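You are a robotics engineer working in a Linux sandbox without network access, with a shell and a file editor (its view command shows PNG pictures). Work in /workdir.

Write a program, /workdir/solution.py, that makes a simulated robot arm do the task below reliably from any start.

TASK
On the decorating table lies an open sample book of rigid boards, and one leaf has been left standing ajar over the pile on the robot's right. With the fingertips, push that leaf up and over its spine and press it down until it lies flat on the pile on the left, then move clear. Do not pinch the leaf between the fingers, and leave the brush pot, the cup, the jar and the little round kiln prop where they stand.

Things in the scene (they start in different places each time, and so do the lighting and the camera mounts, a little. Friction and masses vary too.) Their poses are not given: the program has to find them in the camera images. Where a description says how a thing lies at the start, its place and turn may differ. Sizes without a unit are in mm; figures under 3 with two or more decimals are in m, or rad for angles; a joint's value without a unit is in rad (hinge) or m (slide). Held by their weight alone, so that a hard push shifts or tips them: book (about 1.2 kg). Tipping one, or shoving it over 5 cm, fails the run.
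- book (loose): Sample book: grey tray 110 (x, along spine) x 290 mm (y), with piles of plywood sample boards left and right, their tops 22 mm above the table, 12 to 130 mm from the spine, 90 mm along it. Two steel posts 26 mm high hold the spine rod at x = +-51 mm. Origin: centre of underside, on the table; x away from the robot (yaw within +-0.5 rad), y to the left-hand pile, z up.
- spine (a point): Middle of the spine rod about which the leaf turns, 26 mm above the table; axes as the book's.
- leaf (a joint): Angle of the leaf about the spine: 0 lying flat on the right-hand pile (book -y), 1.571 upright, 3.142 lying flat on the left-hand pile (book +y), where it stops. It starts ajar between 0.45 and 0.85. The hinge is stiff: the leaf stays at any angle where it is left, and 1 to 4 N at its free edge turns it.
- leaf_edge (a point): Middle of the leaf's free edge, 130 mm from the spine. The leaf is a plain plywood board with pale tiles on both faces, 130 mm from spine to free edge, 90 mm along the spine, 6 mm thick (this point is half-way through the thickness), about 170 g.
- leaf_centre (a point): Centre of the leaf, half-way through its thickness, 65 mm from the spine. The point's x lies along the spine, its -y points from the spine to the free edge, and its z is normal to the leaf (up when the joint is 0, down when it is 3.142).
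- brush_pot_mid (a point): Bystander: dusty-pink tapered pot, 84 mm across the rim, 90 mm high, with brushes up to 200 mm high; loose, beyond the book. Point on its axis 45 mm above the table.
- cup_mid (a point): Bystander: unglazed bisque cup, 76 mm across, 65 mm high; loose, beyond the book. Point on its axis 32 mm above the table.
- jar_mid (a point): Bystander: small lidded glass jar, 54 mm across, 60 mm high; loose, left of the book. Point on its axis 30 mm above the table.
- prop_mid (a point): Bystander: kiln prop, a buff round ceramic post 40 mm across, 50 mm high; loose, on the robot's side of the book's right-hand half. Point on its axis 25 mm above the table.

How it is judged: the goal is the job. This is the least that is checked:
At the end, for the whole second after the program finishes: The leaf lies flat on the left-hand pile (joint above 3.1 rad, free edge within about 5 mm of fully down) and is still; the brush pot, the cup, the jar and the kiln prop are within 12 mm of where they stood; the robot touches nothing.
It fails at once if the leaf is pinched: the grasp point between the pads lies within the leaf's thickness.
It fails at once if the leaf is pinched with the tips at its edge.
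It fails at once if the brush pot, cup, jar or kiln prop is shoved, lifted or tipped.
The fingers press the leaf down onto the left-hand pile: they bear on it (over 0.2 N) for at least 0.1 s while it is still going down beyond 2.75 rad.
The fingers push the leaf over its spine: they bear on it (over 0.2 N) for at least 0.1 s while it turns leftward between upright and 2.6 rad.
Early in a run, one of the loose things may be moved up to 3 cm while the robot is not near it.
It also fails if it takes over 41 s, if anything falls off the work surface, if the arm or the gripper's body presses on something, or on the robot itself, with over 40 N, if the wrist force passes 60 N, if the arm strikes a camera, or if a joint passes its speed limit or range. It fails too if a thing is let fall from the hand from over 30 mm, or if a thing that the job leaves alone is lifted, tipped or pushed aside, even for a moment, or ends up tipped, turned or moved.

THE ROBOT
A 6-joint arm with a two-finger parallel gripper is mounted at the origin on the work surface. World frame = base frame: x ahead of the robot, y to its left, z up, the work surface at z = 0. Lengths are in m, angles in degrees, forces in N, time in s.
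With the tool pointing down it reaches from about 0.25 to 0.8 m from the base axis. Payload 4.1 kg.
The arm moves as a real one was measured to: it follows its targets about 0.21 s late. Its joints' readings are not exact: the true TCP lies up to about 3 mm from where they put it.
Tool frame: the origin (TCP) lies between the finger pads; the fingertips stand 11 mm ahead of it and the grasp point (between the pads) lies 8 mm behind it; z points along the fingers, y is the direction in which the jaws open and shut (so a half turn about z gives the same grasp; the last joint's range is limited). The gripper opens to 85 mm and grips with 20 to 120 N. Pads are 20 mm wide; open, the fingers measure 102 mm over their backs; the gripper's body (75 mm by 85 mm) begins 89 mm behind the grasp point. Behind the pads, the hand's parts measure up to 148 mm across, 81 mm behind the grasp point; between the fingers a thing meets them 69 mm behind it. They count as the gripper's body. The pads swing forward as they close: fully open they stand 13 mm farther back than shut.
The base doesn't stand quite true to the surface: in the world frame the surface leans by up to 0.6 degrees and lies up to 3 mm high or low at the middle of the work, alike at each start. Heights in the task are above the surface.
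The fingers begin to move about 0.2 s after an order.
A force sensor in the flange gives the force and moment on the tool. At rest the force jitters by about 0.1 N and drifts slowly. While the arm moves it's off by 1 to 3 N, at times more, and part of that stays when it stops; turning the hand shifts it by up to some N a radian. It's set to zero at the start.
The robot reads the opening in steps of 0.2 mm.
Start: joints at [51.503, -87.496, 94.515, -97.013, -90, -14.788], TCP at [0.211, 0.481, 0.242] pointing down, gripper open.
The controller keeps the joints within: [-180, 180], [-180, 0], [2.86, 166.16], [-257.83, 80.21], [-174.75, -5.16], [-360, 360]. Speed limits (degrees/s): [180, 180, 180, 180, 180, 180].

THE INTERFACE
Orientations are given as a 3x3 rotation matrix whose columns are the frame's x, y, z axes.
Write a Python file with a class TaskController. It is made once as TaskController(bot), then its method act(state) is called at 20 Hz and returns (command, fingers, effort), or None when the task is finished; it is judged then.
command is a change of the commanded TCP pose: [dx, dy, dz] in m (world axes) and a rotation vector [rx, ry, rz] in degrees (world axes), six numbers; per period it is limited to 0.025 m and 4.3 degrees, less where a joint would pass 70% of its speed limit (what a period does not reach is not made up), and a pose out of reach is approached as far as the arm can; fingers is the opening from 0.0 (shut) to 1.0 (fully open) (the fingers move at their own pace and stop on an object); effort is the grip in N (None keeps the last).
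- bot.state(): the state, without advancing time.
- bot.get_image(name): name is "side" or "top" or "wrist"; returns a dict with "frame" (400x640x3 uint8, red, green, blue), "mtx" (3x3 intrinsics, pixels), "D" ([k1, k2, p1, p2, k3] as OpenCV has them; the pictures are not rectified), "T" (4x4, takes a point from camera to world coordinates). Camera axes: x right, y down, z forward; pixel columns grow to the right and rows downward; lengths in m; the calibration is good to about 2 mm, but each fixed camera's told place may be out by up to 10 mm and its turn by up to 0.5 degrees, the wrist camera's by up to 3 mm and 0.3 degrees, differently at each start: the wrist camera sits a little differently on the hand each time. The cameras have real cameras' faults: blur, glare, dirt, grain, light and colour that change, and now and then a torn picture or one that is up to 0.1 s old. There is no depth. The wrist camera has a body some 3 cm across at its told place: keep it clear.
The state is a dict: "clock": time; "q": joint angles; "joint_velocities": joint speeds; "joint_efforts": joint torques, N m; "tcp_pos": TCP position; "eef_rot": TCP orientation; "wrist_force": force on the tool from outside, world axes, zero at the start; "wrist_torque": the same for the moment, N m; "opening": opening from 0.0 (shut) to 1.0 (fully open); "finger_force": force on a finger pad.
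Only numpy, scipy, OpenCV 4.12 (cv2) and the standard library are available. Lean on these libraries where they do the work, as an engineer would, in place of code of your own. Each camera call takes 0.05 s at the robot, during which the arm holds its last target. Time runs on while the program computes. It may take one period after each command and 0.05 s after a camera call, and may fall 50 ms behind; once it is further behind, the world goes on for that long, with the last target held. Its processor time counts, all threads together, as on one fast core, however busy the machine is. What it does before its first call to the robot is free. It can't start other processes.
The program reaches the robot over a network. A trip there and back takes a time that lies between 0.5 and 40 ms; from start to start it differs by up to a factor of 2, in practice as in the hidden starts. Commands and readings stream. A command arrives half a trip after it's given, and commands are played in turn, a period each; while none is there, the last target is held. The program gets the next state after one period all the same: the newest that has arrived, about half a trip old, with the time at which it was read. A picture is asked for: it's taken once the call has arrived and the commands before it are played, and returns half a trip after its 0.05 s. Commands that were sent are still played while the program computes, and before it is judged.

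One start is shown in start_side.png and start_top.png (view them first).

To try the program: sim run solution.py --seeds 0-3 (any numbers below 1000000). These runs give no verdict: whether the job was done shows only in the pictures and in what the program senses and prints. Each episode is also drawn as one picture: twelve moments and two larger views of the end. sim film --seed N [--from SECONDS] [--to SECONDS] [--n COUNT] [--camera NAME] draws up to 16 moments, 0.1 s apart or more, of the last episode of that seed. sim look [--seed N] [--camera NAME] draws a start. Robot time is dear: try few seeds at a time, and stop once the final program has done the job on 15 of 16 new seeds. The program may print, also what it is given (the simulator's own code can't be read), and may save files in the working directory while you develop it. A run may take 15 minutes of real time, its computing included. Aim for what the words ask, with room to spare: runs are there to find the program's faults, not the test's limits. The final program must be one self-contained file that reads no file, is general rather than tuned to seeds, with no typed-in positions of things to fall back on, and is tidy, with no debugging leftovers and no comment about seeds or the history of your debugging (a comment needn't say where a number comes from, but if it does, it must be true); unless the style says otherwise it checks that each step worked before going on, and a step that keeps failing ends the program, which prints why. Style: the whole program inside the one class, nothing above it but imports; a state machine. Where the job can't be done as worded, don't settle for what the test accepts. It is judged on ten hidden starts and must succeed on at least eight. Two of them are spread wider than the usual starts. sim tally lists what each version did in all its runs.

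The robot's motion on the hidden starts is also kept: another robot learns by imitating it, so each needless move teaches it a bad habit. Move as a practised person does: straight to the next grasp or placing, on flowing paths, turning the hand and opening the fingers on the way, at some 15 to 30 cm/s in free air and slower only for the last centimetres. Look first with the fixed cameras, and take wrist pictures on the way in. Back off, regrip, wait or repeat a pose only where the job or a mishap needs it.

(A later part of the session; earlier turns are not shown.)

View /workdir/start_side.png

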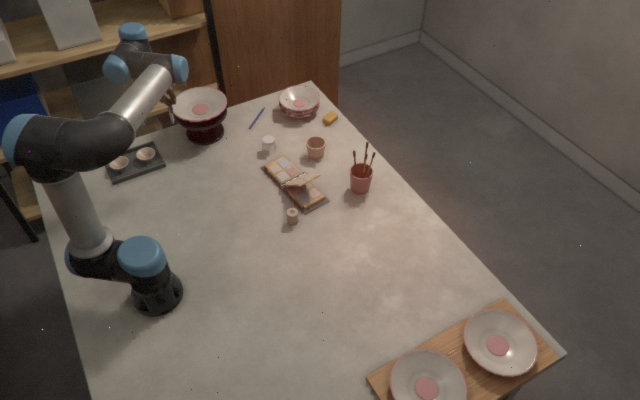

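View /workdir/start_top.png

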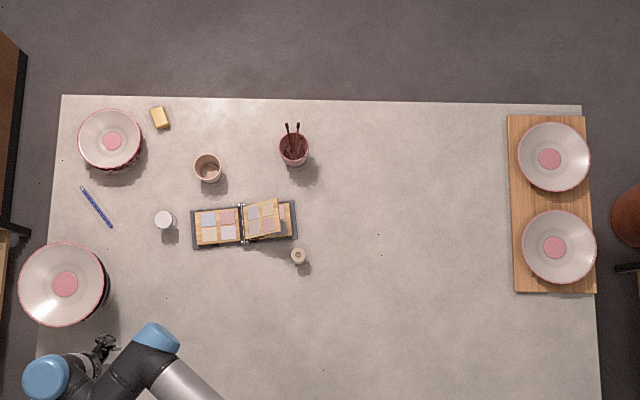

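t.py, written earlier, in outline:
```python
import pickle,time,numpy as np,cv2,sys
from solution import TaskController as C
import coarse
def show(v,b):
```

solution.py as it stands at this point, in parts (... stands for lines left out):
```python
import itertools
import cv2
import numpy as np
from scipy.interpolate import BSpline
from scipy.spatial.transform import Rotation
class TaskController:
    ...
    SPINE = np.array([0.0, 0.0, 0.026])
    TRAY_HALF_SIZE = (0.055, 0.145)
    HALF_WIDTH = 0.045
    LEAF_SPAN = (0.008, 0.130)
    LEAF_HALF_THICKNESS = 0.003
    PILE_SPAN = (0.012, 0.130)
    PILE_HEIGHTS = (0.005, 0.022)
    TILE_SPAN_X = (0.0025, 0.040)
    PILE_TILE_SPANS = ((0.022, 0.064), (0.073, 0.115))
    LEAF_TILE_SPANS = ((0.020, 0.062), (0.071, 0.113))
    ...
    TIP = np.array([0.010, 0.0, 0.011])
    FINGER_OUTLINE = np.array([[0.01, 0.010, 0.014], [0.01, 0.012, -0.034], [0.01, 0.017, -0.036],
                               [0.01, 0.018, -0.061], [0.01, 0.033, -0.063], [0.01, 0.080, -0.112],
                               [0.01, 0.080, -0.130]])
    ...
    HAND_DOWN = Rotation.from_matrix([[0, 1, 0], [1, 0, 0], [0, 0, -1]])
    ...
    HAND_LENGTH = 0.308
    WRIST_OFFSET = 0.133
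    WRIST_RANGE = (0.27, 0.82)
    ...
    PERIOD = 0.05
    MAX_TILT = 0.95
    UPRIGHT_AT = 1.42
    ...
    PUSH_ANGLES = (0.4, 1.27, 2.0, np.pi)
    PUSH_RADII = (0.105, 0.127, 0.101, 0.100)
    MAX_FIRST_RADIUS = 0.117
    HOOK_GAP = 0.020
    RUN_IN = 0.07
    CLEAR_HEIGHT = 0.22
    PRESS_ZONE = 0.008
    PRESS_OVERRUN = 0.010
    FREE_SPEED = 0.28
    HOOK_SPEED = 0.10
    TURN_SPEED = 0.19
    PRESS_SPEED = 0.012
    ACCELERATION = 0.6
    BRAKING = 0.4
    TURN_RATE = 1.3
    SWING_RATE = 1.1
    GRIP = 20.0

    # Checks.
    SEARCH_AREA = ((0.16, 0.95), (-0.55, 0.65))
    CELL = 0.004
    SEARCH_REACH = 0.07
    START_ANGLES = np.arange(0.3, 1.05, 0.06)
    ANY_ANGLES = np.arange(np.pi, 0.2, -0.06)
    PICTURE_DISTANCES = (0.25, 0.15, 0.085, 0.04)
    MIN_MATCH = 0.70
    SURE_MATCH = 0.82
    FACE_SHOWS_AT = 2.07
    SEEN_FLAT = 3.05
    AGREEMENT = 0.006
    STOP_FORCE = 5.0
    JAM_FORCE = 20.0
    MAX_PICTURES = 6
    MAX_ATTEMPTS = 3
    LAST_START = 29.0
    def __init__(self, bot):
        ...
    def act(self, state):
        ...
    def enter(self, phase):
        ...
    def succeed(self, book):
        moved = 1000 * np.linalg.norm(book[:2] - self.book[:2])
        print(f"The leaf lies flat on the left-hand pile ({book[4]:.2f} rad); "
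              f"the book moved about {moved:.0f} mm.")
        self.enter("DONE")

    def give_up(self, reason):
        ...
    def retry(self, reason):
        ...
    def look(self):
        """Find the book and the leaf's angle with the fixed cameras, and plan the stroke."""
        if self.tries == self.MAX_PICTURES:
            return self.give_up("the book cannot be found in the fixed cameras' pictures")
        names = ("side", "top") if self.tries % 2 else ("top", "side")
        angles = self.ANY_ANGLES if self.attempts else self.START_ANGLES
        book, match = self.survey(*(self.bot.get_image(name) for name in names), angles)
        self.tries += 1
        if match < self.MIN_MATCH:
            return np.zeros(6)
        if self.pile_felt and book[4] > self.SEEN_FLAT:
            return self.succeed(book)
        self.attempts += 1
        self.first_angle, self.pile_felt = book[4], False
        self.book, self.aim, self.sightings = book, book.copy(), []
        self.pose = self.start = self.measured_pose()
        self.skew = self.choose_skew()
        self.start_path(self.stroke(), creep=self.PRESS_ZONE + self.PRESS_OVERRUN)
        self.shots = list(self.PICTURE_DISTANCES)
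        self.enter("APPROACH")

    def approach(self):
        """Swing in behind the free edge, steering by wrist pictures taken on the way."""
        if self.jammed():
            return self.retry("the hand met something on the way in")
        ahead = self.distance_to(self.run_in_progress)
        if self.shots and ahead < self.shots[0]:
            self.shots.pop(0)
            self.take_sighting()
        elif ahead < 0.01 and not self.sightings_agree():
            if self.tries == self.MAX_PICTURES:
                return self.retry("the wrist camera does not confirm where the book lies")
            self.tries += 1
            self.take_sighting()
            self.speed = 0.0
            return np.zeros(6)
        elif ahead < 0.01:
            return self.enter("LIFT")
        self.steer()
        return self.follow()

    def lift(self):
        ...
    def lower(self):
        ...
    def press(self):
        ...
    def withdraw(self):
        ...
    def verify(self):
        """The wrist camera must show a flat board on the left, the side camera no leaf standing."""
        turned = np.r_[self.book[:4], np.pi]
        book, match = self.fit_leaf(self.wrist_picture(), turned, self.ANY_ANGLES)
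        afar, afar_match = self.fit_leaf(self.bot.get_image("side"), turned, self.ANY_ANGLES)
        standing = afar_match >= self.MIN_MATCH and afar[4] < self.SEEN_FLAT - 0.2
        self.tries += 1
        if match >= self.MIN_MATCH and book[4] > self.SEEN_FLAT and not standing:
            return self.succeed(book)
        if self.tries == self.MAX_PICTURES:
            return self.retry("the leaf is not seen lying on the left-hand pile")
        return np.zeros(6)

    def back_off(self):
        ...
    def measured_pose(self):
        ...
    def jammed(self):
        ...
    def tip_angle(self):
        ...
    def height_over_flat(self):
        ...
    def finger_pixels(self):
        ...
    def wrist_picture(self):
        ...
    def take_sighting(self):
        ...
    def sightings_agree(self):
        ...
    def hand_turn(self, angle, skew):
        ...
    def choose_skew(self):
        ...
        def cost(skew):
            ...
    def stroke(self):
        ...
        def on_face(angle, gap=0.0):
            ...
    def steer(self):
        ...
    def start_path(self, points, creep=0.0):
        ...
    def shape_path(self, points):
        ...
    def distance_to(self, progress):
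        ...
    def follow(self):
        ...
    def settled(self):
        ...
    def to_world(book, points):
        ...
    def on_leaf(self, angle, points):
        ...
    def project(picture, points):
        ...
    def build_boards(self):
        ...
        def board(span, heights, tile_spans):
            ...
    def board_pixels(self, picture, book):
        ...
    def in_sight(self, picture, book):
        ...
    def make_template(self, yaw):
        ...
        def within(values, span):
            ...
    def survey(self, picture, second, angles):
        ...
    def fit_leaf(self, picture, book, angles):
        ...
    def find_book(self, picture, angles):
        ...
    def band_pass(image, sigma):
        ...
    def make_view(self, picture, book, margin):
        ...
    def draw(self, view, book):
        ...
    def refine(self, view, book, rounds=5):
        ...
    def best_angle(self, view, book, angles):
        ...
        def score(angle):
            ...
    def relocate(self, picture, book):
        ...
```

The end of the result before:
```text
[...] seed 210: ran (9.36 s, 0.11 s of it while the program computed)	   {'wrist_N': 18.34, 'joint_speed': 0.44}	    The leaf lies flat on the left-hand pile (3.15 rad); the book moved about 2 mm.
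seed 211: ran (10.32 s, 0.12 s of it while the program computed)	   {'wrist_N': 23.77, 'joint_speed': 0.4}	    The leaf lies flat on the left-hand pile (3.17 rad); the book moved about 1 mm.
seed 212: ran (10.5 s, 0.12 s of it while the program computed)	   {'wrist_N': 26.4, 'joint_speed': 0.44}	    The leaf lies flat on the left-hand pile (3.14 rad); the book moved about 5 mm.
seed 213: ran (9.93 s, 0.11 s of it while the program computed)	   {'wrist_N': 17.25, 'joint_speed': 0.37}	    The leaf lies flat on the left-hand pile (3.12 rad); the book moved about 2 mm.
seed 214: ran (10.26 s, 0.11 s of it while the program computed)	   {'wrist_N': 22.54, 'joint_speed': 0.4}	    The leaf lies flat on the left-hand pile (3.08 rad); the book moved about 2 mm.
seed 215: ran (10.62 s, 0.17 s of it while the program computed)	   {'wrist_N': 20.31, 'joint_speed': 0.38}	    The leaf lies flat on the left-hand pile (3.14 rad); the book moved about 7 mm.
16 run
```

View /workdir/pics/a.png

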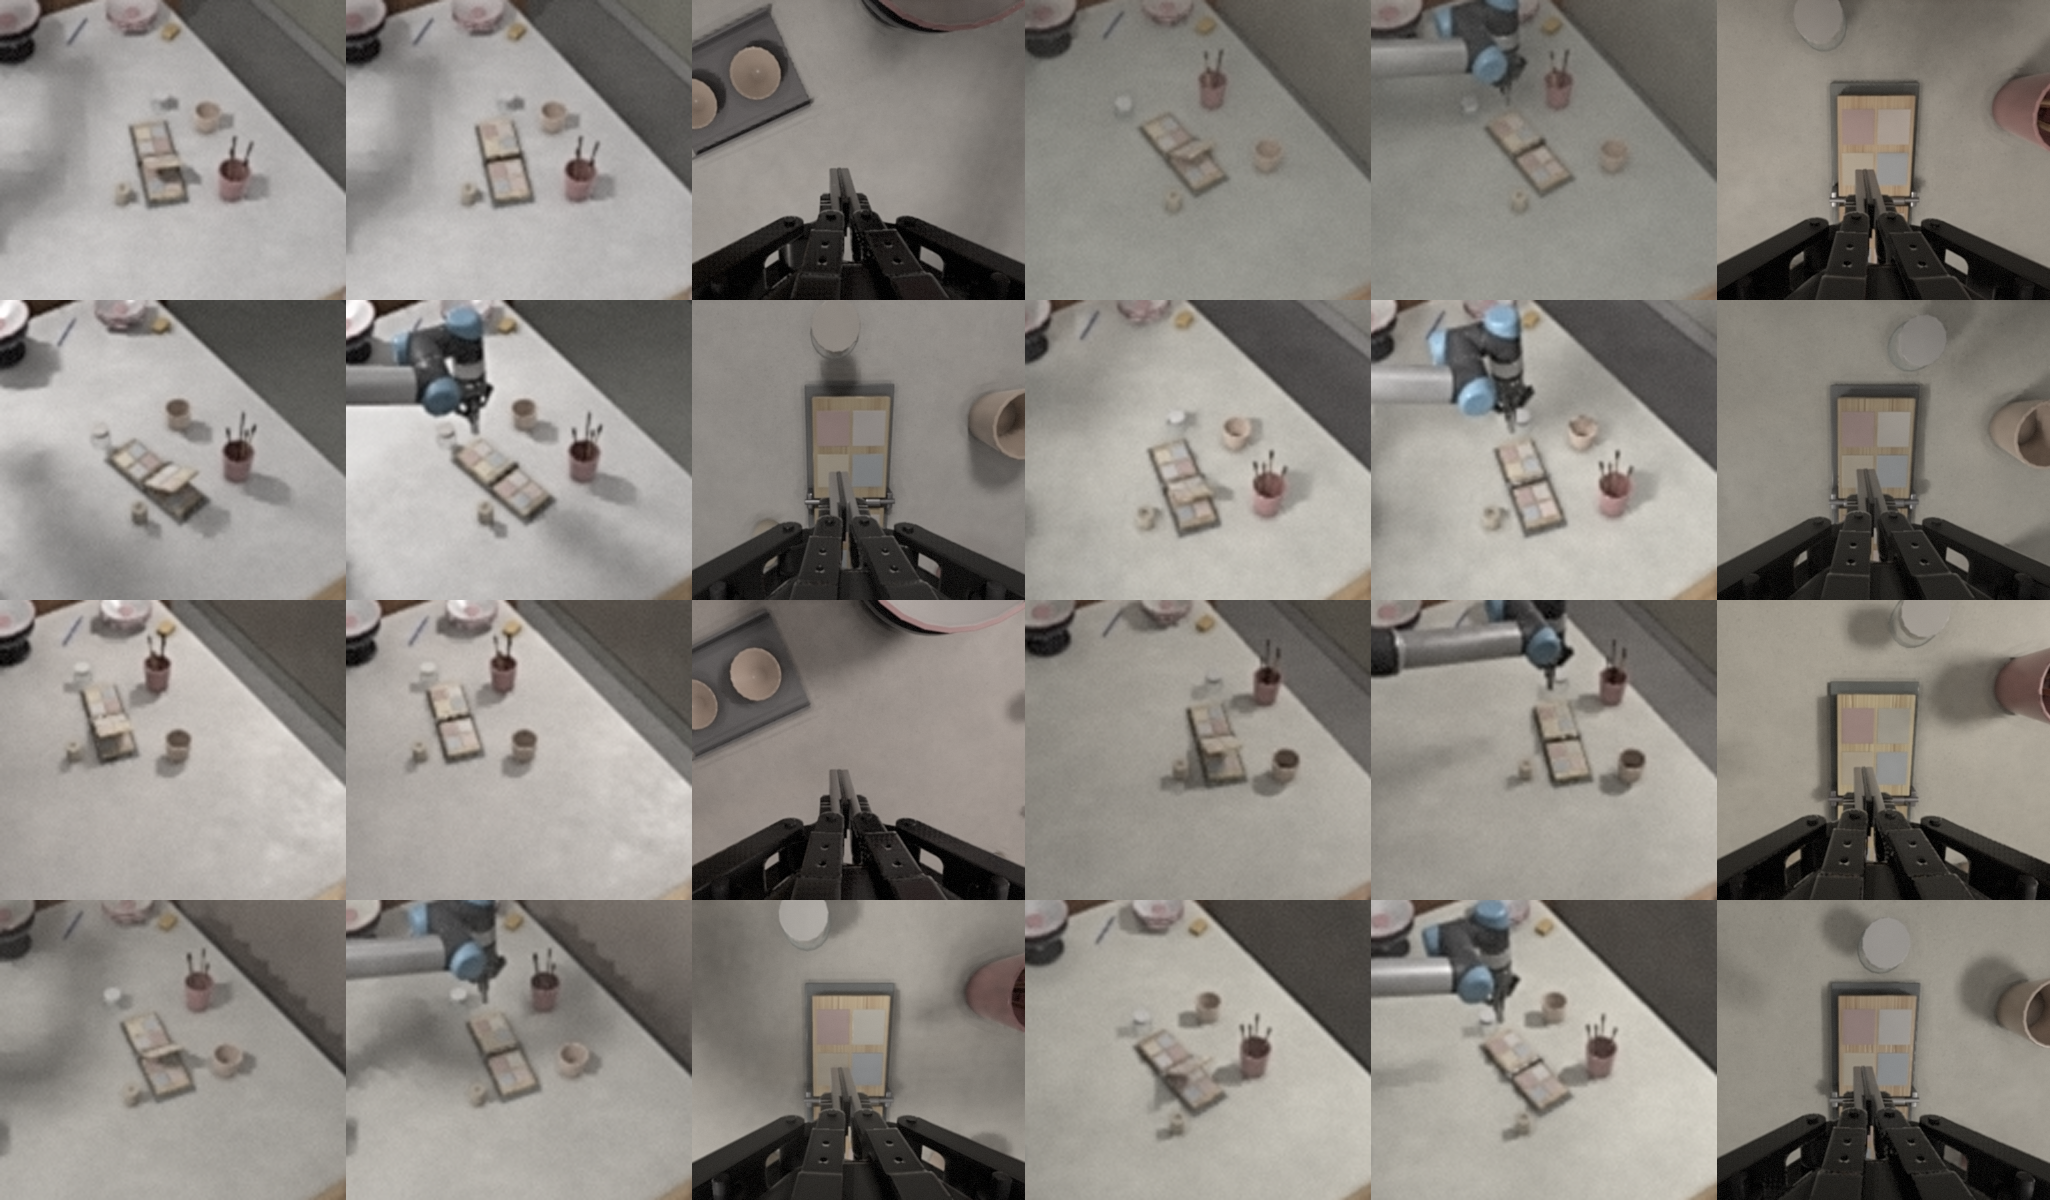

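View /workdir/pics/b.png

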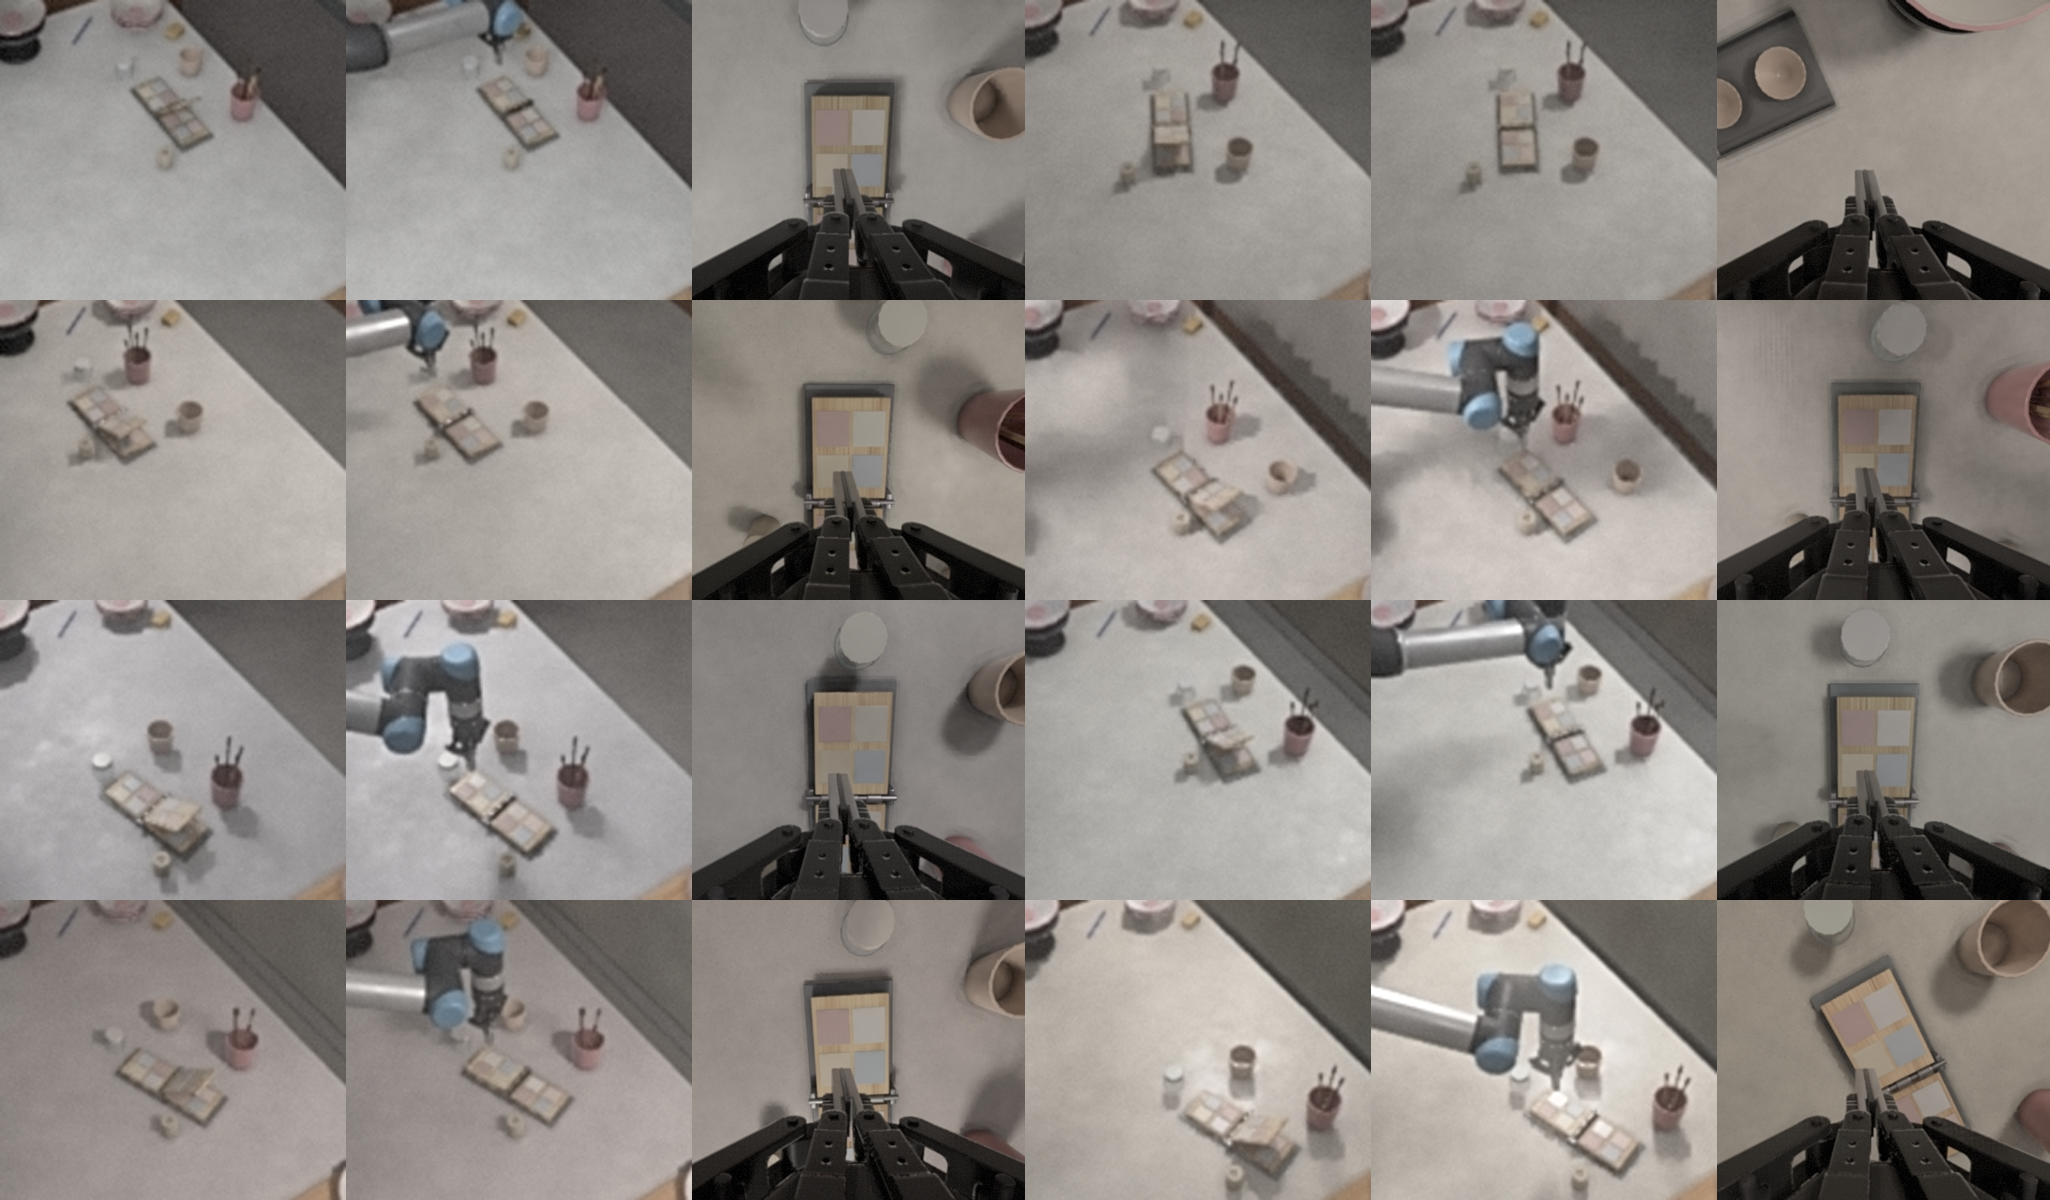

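```bash
cd /workdir; cat dbg.py > dbg2.py; cat >> dbg2.py <<'E'
    def retry(s,r): s.enter('FAILED')
E
sim run dbg2.py --seeds 200-200 | grep -v drawn;  sim run dbg2.py --seeds 204-204 | grep -v drawn; python3 - <<'E'
import glob,os,pickle,numpy as np,cv2
import t
ims=[]
for f in sorted(glob.glob('data/r_*'),key=os.path.getmtime)[-2:]:
    log,fits=pickle.load(open(f,'rb'));ims+=[t.show(v,b) for v,b in fits[-4:]]
t.sheet(ims,4)
E
```

View /workdir/pics/a.png

```text
seed 200: ran (10.82 s, 0.15 s of it while the program computed)
  peaks (forces smoothed over 0.04 s; joint_speed as a share of its limit): {'wrist_N': 22.95, 'joint_speed': 0.38}
  printed:
    0.00 LOOK; 
      fit 0.00 [ 0.5664  0.0007  0.     -0.3218  0.6652] 0.92 
      fit 0.00 [ 0.5799  0.025   0.     -0.3221  0.6557] 0.84 0.00 APPROACH; 3.67 LIFT; lift seen 2.28 tip 2.16; 5.72 LOWER; 6.41 PRESS; 7.01 WITHDRAW; 8.26 VERIFY; 
      fit 8.26 [ 0.5757  0.0148  0.0022 -0.3164  3.1224] 0.93 
      fit 8.26 [ 0.5811  0.0273  0.     -0.3353  0.8073] 0.80 
      fit 8.47 [ 0.5753  0.0152  0.0023 -0.3209  3.1093] 0.93 
      fit 8.47 [ 0.5814  0.0278  0.     -0.3346  0.8028] 0.79 
      fit 8.69 [ 0.5755  0.0151  0.0026 -0.3196  3.1204] 0.93 
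      fit 8.69 [ 0.581   0.0275  0.     -0.3343  0.8046] 0.79 
      fit 8.91 [ 0.5754  0.0152  0.0028 -0.3198  3.1173] 0.93 
      fit 8.91 [ 0.581   0.0274  0.     -0.333   0.8063] 0.80 
      fit 9.12 [ 0.5754  0.0151  0.0026 -0.3201  3.1188] 0.93 
      fit 9.12 [ 0.5809  0.0274  0.     -0.3348  0.8072] 0.79 
      fit 9.34 [ 0.5753  0.0152  0.0027 -0.3202  3.1193] 0.93 
      fit 9.34 [ 0.581   0.0272  0.     -0.3344  0.8057] 0.79 9.34 FAILED; 
      skew -0.00 stop height 2.6 mm, hinge 0.1
      SLID [-0.2 14.  -1.5] yaw -0.019
1 run
seed 204: ran (10.37 s, 0.15 s of it while the program computed)
  peaks (forces smoothed over 0.04 s; joint_speed as a share of its limit): {'wrist_N': 19.13, 'joint_speed': 0.41}
  printed:
    0.00 LOOK; 
      fit 0.00 [ 0.5346  0.1956 -0.     -0.2751  0.4351] 0.90 
      fit 0.00 [ 0.5265  0.2078 -0.     -0.278   0.4279] 0.90 0.00 APPROACH; 3.12 LIFT; lift seen 2.21 tip 2.09; 5.32 LOWER; 6.05 PRESS; 6.50 WITHDRAW; 7.75 VERIFY; 
      fit 7.75 [ 0.5279  0.2078  0.0038 -0.2661  3.1398] 0.93 
      fit 7.75 [ 0.5274  0.2115  0.     -0.29    0.7317] 0.83 
      fit 7.97 [ 0.5277  0.2078  0.0046 -0.267   3.1389] 0.93 
      fit 7.97 [ 0.5271  0.2116  0.     -0.2899  0.7291] 0.83 
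      fit 8.23 [ 0.5275  0.2079  0.0043 -0.272   3.1431] 0.93 
      fit 8.23 [ 0.5273  0.2109  0.     -0.2883  0.7347] 0.82 
      fit 8.45 [ 0.5274  0.208   0.0046 -0.2725  3.1439] 0.93 
      fit 8.45 [ 0.5273  0.2118  0.     -0.2888  0.729 ] 0.83 
      fit 8.68 [ 0.5274  0.2079  0.0047 -0.2723  3.1478] 0.93 
      fit 8.68 [ 0.5273  0.2114  0.     -0.2893  0.7295] 0.82 
      fit 8.89 [ 0.5274  0.2079  0.0042 -0.2726  3.1422] 0.93 
      fit 8.89 [ 0.5273  0.2117  0.     -0.2889  0.7278] 0.82 8.89 FAILED; 
      skew -0.00 stop height 4.2 mm, hinge 1.0
      SLID [-3.4  2.9 -1.9] yaw -0.025
1 run
```

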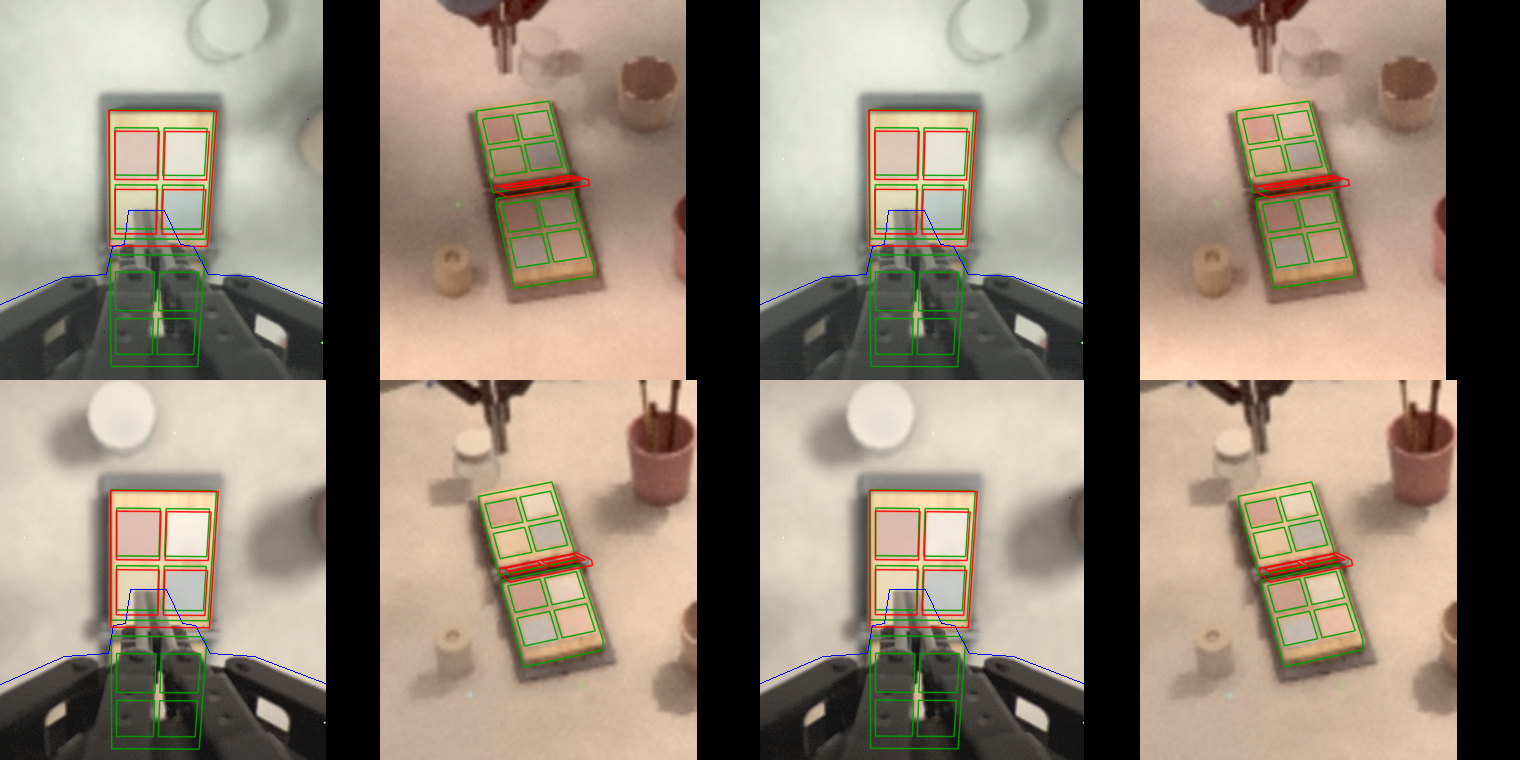

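```bash
cd /workdir; cat > t3.py <<'E'
import glob,os,pickle,numpy as np
from solution import TaskController as C
c=C(None)
def two(p,b,a0):
    t,m=c.relocate(p,np.r_[b[:4],np.pi]);u,m2=c.relocate(p,np.r_[b[:4],a0]);return 'turned %.2f (%.2f) ajar %.2f (%.2f) diff %+.2f'%(m,t[4],m2,u[4],m-m2)
for f in sorted(glob.glob('data/r_*'),key=os.path.getmtime)[-5:]:
    log,fits=pickle.load(open(f,'rb'));b=fits[0][1]
    print('AFTER ',two(fits[-1][0]['picture'],b,b[4]),'| at .75:',two(fits[-1][0]['picture'],b,.75)[-10:],'   BEFORE',two(fits[1][0]['picture'],b,b[4]))
for f in sorted(glob.glob('data/s*.pkl')):
    d=pickle.load(open(f,'rb'));b,m=c.survey(d['top'],d['side'],c.START_ANGLES);print('BEFORE',two(d['side'],b,b[4]))
E
python3 t3.py
```

```text
AFTER  turned 0.92 (3.15) ajar 0.68 (0.58) diff +0.24 | at .75: diff +0.18    BEFORE turned 0.75 (3.21) ajar 0.92 (0.61) diff -0.16
AFTER  turned 0.89 (3.16) ajar 0.71 (0.47) diff +0.18 | at .75: diff +0.11    BEFORE turned 0.68 (3.25) ajar 0.82 (0.42) diff -0.14
AFTER  turned 0.89 (3.15) ajar 0.75 (0.75) diff +0.14 | at .75: diff +0.13    BEFORE turned 0.62 (3.20) ajar 0.82 (0.68) diff -0.19
AFTER  turned 0.75 (3.13) ajar 0.79 (0.80) diff -0.04 | at .75: diff -0.04    BEFORE turned 0.77 (3.18) ajar 0.84 (0.66) diff -0.07
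AFTER  turned 0.79 (3.13) ajar 0.66 (0.35) diff +0.13 | at .75: diff -0.03    BEFORE turned 0.81 (3.20) ajar 0.90 (0.43) diff -0.09
BEFORE turned 0.84 (3.20) ajar 0.91 (0.76) diff -0.07
BEFORE turned 0.81 (3.24) ajar 0.91 (0.55) diff -0.10
BEFORE turned 0.82 (3.18) ajar 0.92 (0.67) diff -0.10
BEFORE turned 0.65 (3.22) ajar 0.86 (0.47) diff -0.21
BEFORE turned 0.80 (3.20) ajar 0.89 (0.68) diff -0.09
BEFORE turned 0.81 (3.19) ajar 0.93 (0.45) diff -0.12
BEFORE turned 0.88 (3.19) ajar 0.92 (0.84) diff -0.04
BEFORE turned 0.73 (3.20) ajar 0.84 (0.54) diff -0.11
```

```bash
cd /workdir; python3 - <<'E'
s=open('solution.py').read()
def rep(a,b):
    global s
    assert s.count(a)==1,a
    s=s.replace(a,b)
rep(s[s.index('        """The wrist camera must show a flat'):s.index('        if self.tries == self.MAX_PICTURES:\n            return self.retry("the leaf is not seen')],
'''        """See in a wrist picture that the leaf has stayed down on the left-hand pile."""
        turned = np.r_[self.book[:4], np.pi]
        book, match = self.fit_leaf(self.wrist_picture(), turned, self.LEFT_ANGLES)
        self.tries += 1
        if match >= self.MIN_MATCH and book[4] > self.SEEN_FLAT:
            print(f"The book moved about {1000 * np.linalg.norm(book[:2] - turned[:2]):.0f} mm.")
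            return self.succeed(book)
''')
rep(s[s.index("        moved = 1000"):s.index('        self.enter("DONE")')],'''        print(f"The leaf lies flat on the left-hand pile (seen at {book[4]:.2f} rad).")\n''')
rep("    ANY_ANGLES =","    LEFT_ANGLES = np.arange(np.pi, 2.1, -0.06)\n    ANY_ANGLES =")
rep("SEEN_FLAT = 3.05","SEEN_FLAT = 3.04")
open('solution.py','w').write(s)
E
python3 -m pyflakes solution.py 2>/dev/null; awk 'length>115' solution.py
sim run solution.py --seeds 300-315 | grep -v -e drawn -e printed | sed 's/peaks (.*)://; s/, 0.* computed//' | tr '\n' ' ' | sed 's/seed /\nseed /g; s/  */ /g'; python3 - <<'E'
import cv2,glob,numpy as np
for name,rg in(('a',range(300,308)),('b',range(308,316))):
    ims=[]
    for s in rg:
        im=cv2.imread(sorted(glob.glob(f'pics/film_*_{s}.png'))[-1])
        a=im[0:225,0:300];b=im[450:675,900:1200];z=lambda x:cv2.resize(x[60:190,80:230],(346,300),interpolation=cv2.INTER_CUBIC)
        ims.append(np.hstack([z(a),z(b),cv2.resize(im[675:,100:600],(333,300))]))
    cv2.imwrite(f'pics/{name}.png',np.vstack([np.hstack(ims[k:k+2]) for k in range(0,8,2)]))
E
```

View /workdir/pics/a.png

View /workdir/pics/b.png

```text

seed 300: ran (9.41 s) {'wrist_N': 16.48, 'joint_speed': 0.36} The book moved about 5 mm. The leaf lies flat on the left-hand pile (seen at 3.14 rad). 
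seed 301: ran (10.43 s) {'wrist_N': 22.37, 'joint_speed': 0.38} The book moved about 3 mm. The leaf lies flat on the left-hand pile (seen at 3.13 rad). 
seed 302: ran (9.62 s) {'wrist_N': 15.55, 'joint_speed': 0.37} The book moved about 4 mm. The leaf lies flat on the left-hand pile (seen at 3.14 rad). 
seed 303: ran (9.96 s) {'wrist_N': 21.95, 'joint_speed': 0.36} The book moved about 2 mm. The leaf lies flat on the left-hand pile (seen at 3.15 rad). 
seed 304: ran (9.37 s) {'wrist_N': 20.39, 'joint_speed': 0.41} The book moved about 2 mm. The leaf lies flat on the left-hand pile (seen at 3.13 rad). 
seed 305: ran (9.22 s) {'wrist_N': 23.29, 'joint_speed': 0.43} The book moved about 2 mm. The leaf lies flat on the left-hand pile (seen at 3.15 rad). 
seed 306: ran (9.78 s) {'wrist_N': 37.56, 'joint_speed': 0.44} The book moved about 0 mm. The leaf lies flat on the left-hand pile (seen at 3.14 rad). 
seed 307: ran (9.63 s) {'wrist_N': 28.19, 'joint_speed': 0.47} The book moved about 1 mm. The leaf lies flat on the left-hand pile (seen at 3.12 rad). 
seed 308: ran (9.86 s) {'wrist_N': 18.72, 'joint_speed': 0.37} The book moved about 2 mm. The leaf lies flat on the left-hand pile (seen at 3.15 rad). 
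seed 309: ran (10.39 s) {'wrist_N': 21.65, 'joint_speed': 0.35} The book moved about 2 mm. The leaf lies flat on the left-hand pile (seen at 3.14 rad). 
seed 310: ran (9.68 s) {'wrist_N': 17.98, 'joint_speed': 0.36} The book moved about 2 mm. The leaf lies flat on the left-hand pile (seen at 3.10 rad). 
seed 311: ran (10.18 s) {'wrist_N': 28.34, 'joint_speed': 0.41} The book moved about 0 mm. The leaf lies flat on the left-hand pile (seen at 3.15 rad). 
seed 312: ran (9.5 s) {'wrist_N': 16.14, 'joint_speed': 0.39} The book moved about 4 mm. The leaf lies flat on the left-hand pile (seen at 3.15 rad). 
seed 313: ran (9.39 s) {'wrist_N': 21.13, 'joint_speed': 0.36} The book moved about 2 mm. The leaf lies flat on the left-hand pile (seen at 3.13 rad). 
seed 314: ran (10.04 s) {'wrist_N': 19.19, 'joint_speed': 0.38} The book moved about 2 mm. The leaf lies flat on the left-hand pile (seen at 3.14 rad). 
seed 315: ran (9.09 s) {'wrist_N': 13.56, 'joint_speed': 0.34} The book moved about 2 mm. The leaf lies flat on the left-hand pile (seen at 3.12 rad). 16 run
```

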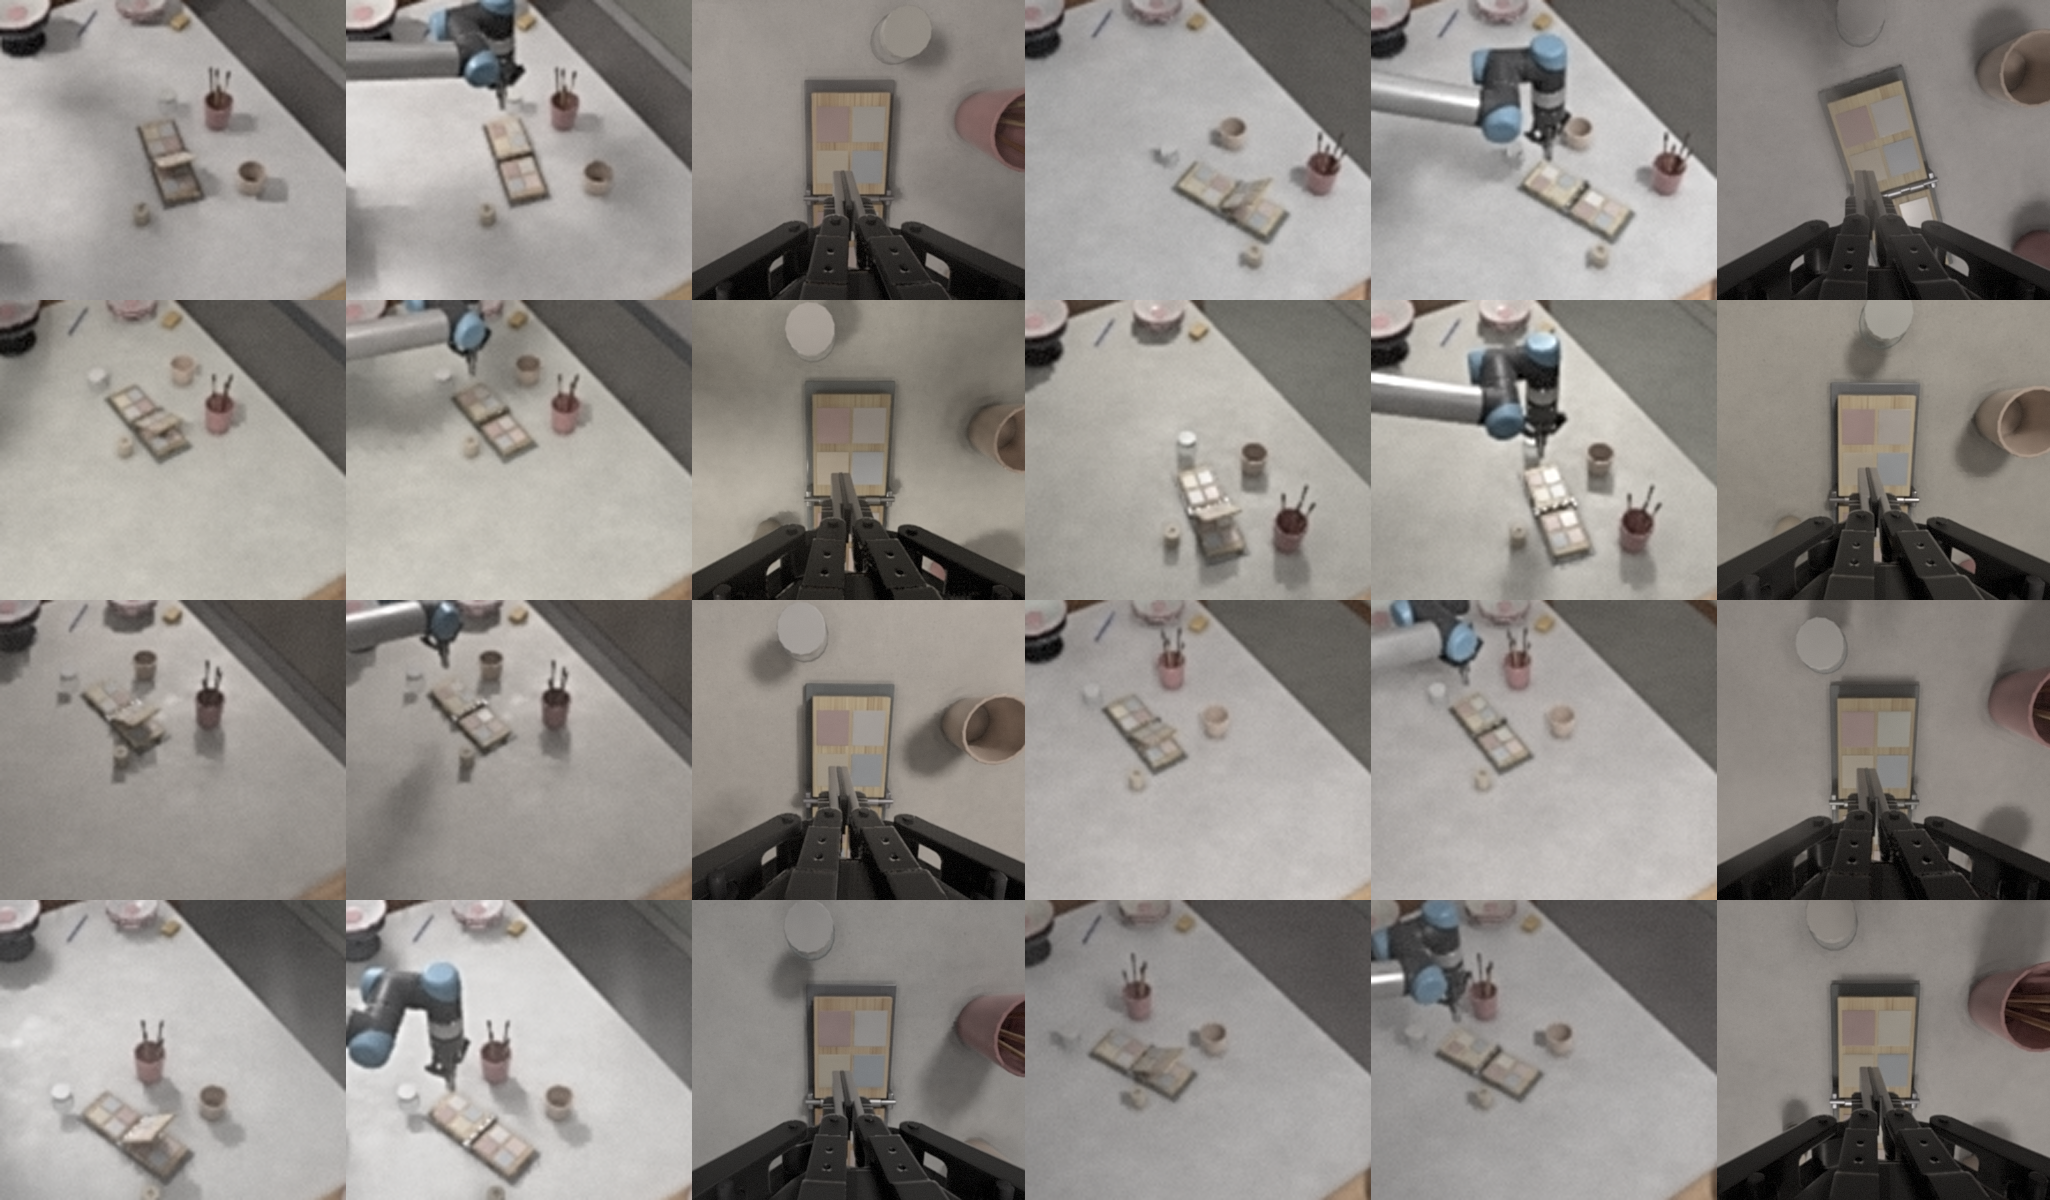

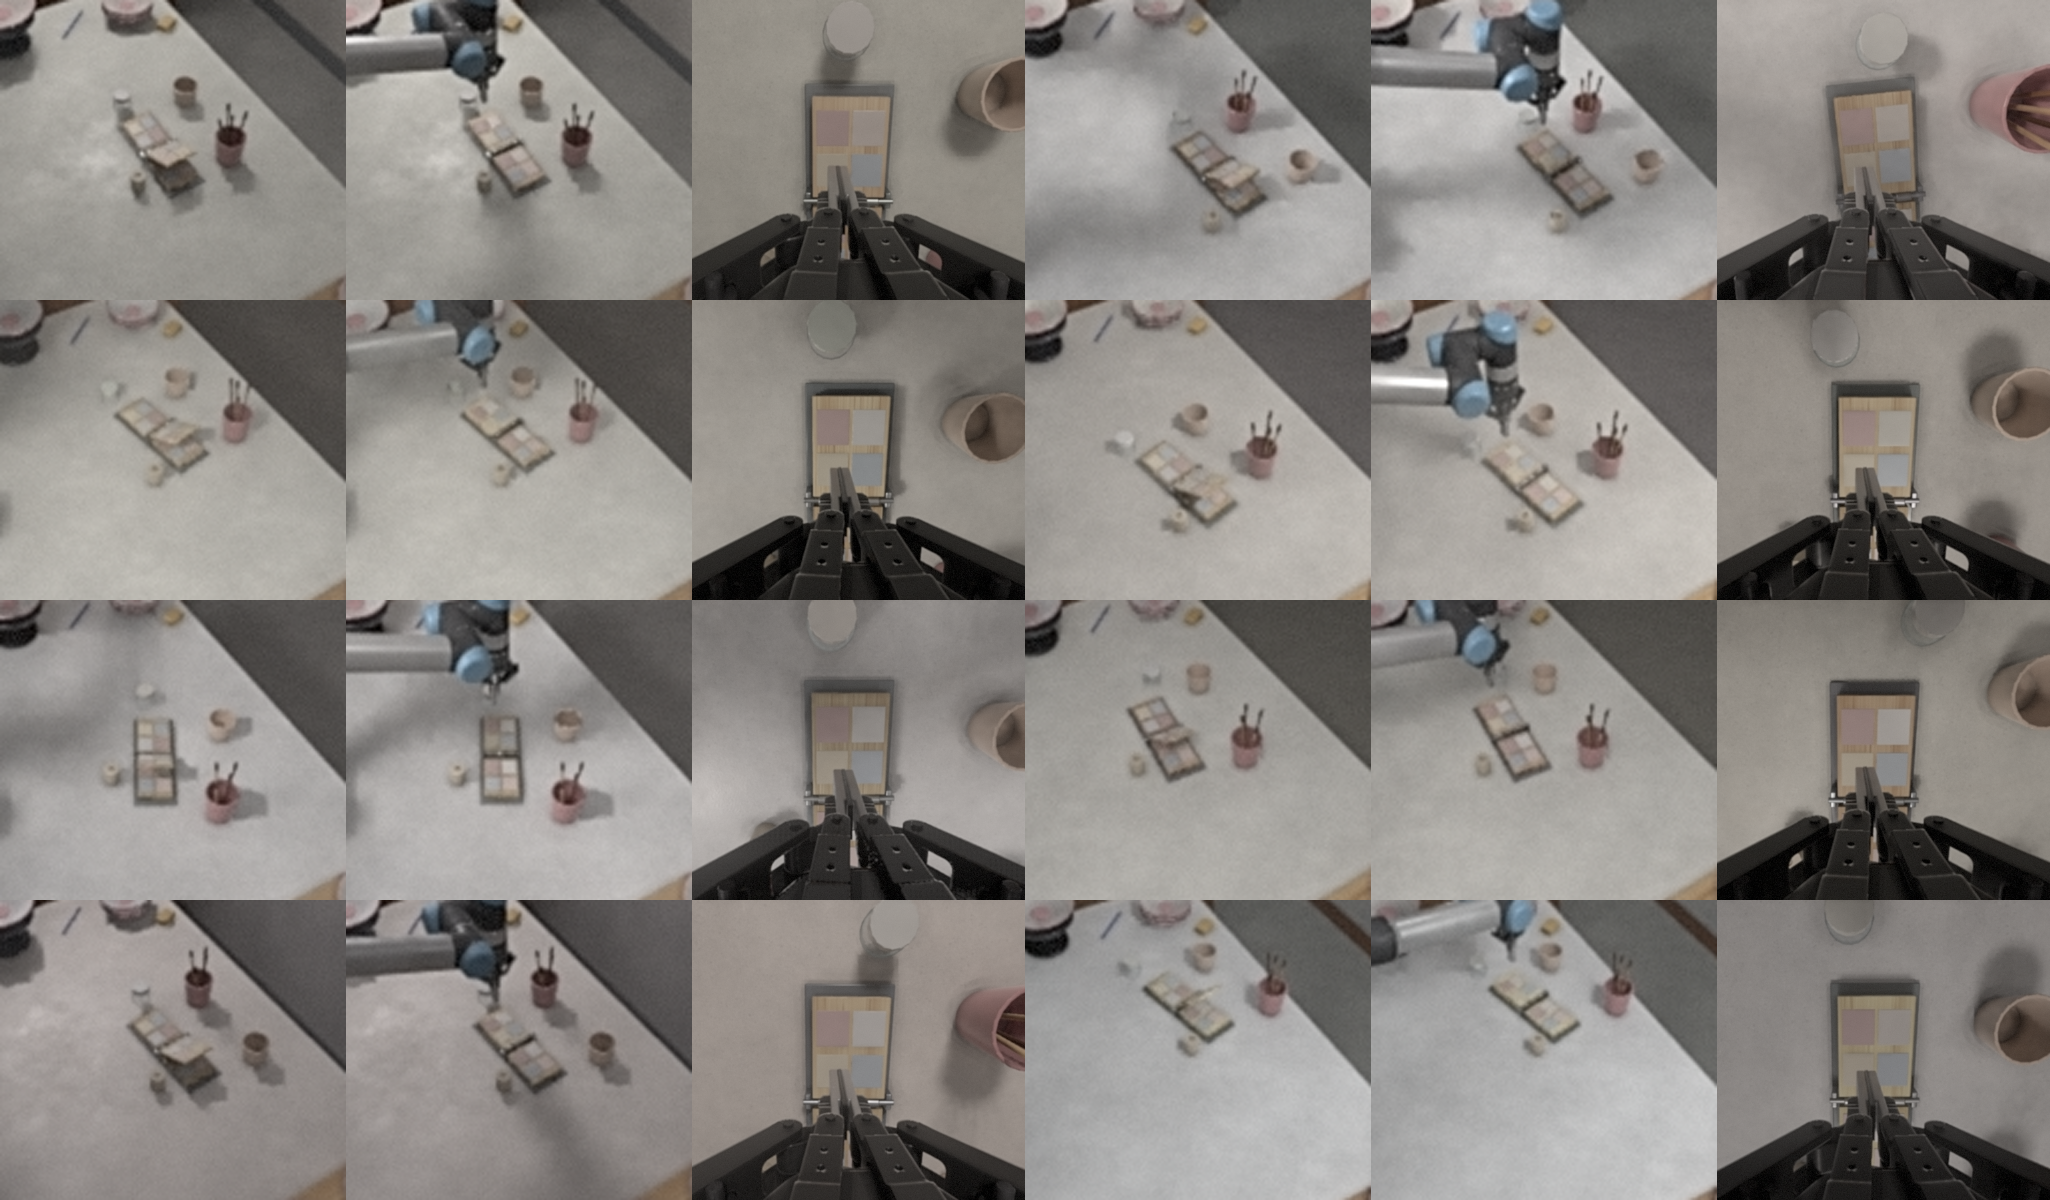

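```bash
cd /workdir; sim tally | tail -25; grep -n '#' solution.py | grep -v -- '-----'; for k in $(grep -oP '^    \K[A-Z_]+(?= =)' solution.py); do [ $(grep -c "self\.$k\b" solution.py) = 0 ] && echo unused $k; done; grep -n "open(\|pickle\|seed" solution.py; wc -l solution.py
```

```text
versions 1-3: 16 runs
version 4, dbg.py: 4 runs, on seeds 1-4; peak wrist force 25 N, highest fall 0 mm, largest shift of a thing to be left alone 0 mm
version 5, skew.py: 1 runs, on seeds 3; peak wrist force 21 N, highest fall 0 mm, largest shift of a thing to be left alone 0 mm
version 6, dbg.py: 3 runs, on seeds 5-7; peak wrist force 20 N, highest fall 0 mm, largest shift of a thing to be left alone 0 mm
version 7, dbg.py: 4 runs, on seeds 7-10; peak wrist force 27 N, highest fall 0 mm, largest shift of a thing to be left alone 0 mm
version 8, fault.py: 1 runs, on seeds 11; peak wrist force 16 N, highest fall 0 mm, largest shift of a thing to be left alone 0 mm
version 9, solution.py: 16 runs, on seeds 100-115; peak wrist force 33 N, highest fall 0 mm, largest shift of a thing to be left alone 0 mm
version 10, dbg.py: 1 runs, on seeds 113; peak wrist force 33 N, highest fall 0 mm, largest shift of a thing to be left alone 0 mm
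version 11, dbg.py: 1 runs, on seeds 113; peak wrist force 31 N, highest fall 0 mm, largest shift of a thing to be left alone 0 mm
version 12, dbg.py: 2 runs, on seeds 114-115; peak wrist force 22 N, highest fall 0 mm, largest shift of a thing to be left alone 0 mm
version 13, solution.py: 16 runs, on seeds 200-215; peak wrist force 26 N, highest fall 0 mm, largest shift of a thing to be left alone 0 mm
version 14, dbg2.py: 2 runs, on seeds 200,204; peak wrist force 23 N, highest fall 0 mm, largest shift of a thing to be left alone 0 mm
version 15, solution.py as it stands: 16 runs, on seeds 300-315; peak wrist force 38 N, highest fall 0 mm, largest shift of a thing to be left alone 0 mm
22:    # The book, in its own frame (m).
34:    # The hand, in the tool frame (m): the edge of the fingertips that bears on the leaf,
35:    # and half the outline of the shut fingers in the wrist picture.
40:    # Fingers down, jaws along the spine, camera towards the left-hand pile.
42:    # The wrist's centre: its distance behind the fingertips, its offset from the arm's plane,
43:    # and its easy range from the base axis.
48:    # Motion (m, s, rad).
52:    # The fingertips' distance from the spine against the leaf's angle. The book slides easily,
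53:    # so the pads' friction is put to use: easing outward while the leaf is low takes the push
54:    # off the book, and wiping inward from about 70 degrees on holds the book down.
73:    # Checks.
288:            # The fingers hide much of the leaf, so the fixed cameras' angle counts twice.
318:        # A skewed hand pushes nearer the robot, so that its knuckles pass the leaf's corner.
332:        # Keep to the robot's side of the book, away from the brushes.
344:        # The spline passes its control point i at progress (i - 1) / (count - 3).
372:        # Neither the hand nor the arm about its base may turn so fast that commands are cut short.
483:        # The cameras disagree: each tries the other's angle, and the better pair of fits wins.
572:            # The table lies near z = 0; only the close wrist views can tell its height better.
595:        # The tiles repeat, so the next best shifts are tried unless the first fits well.
605 solution.py
```

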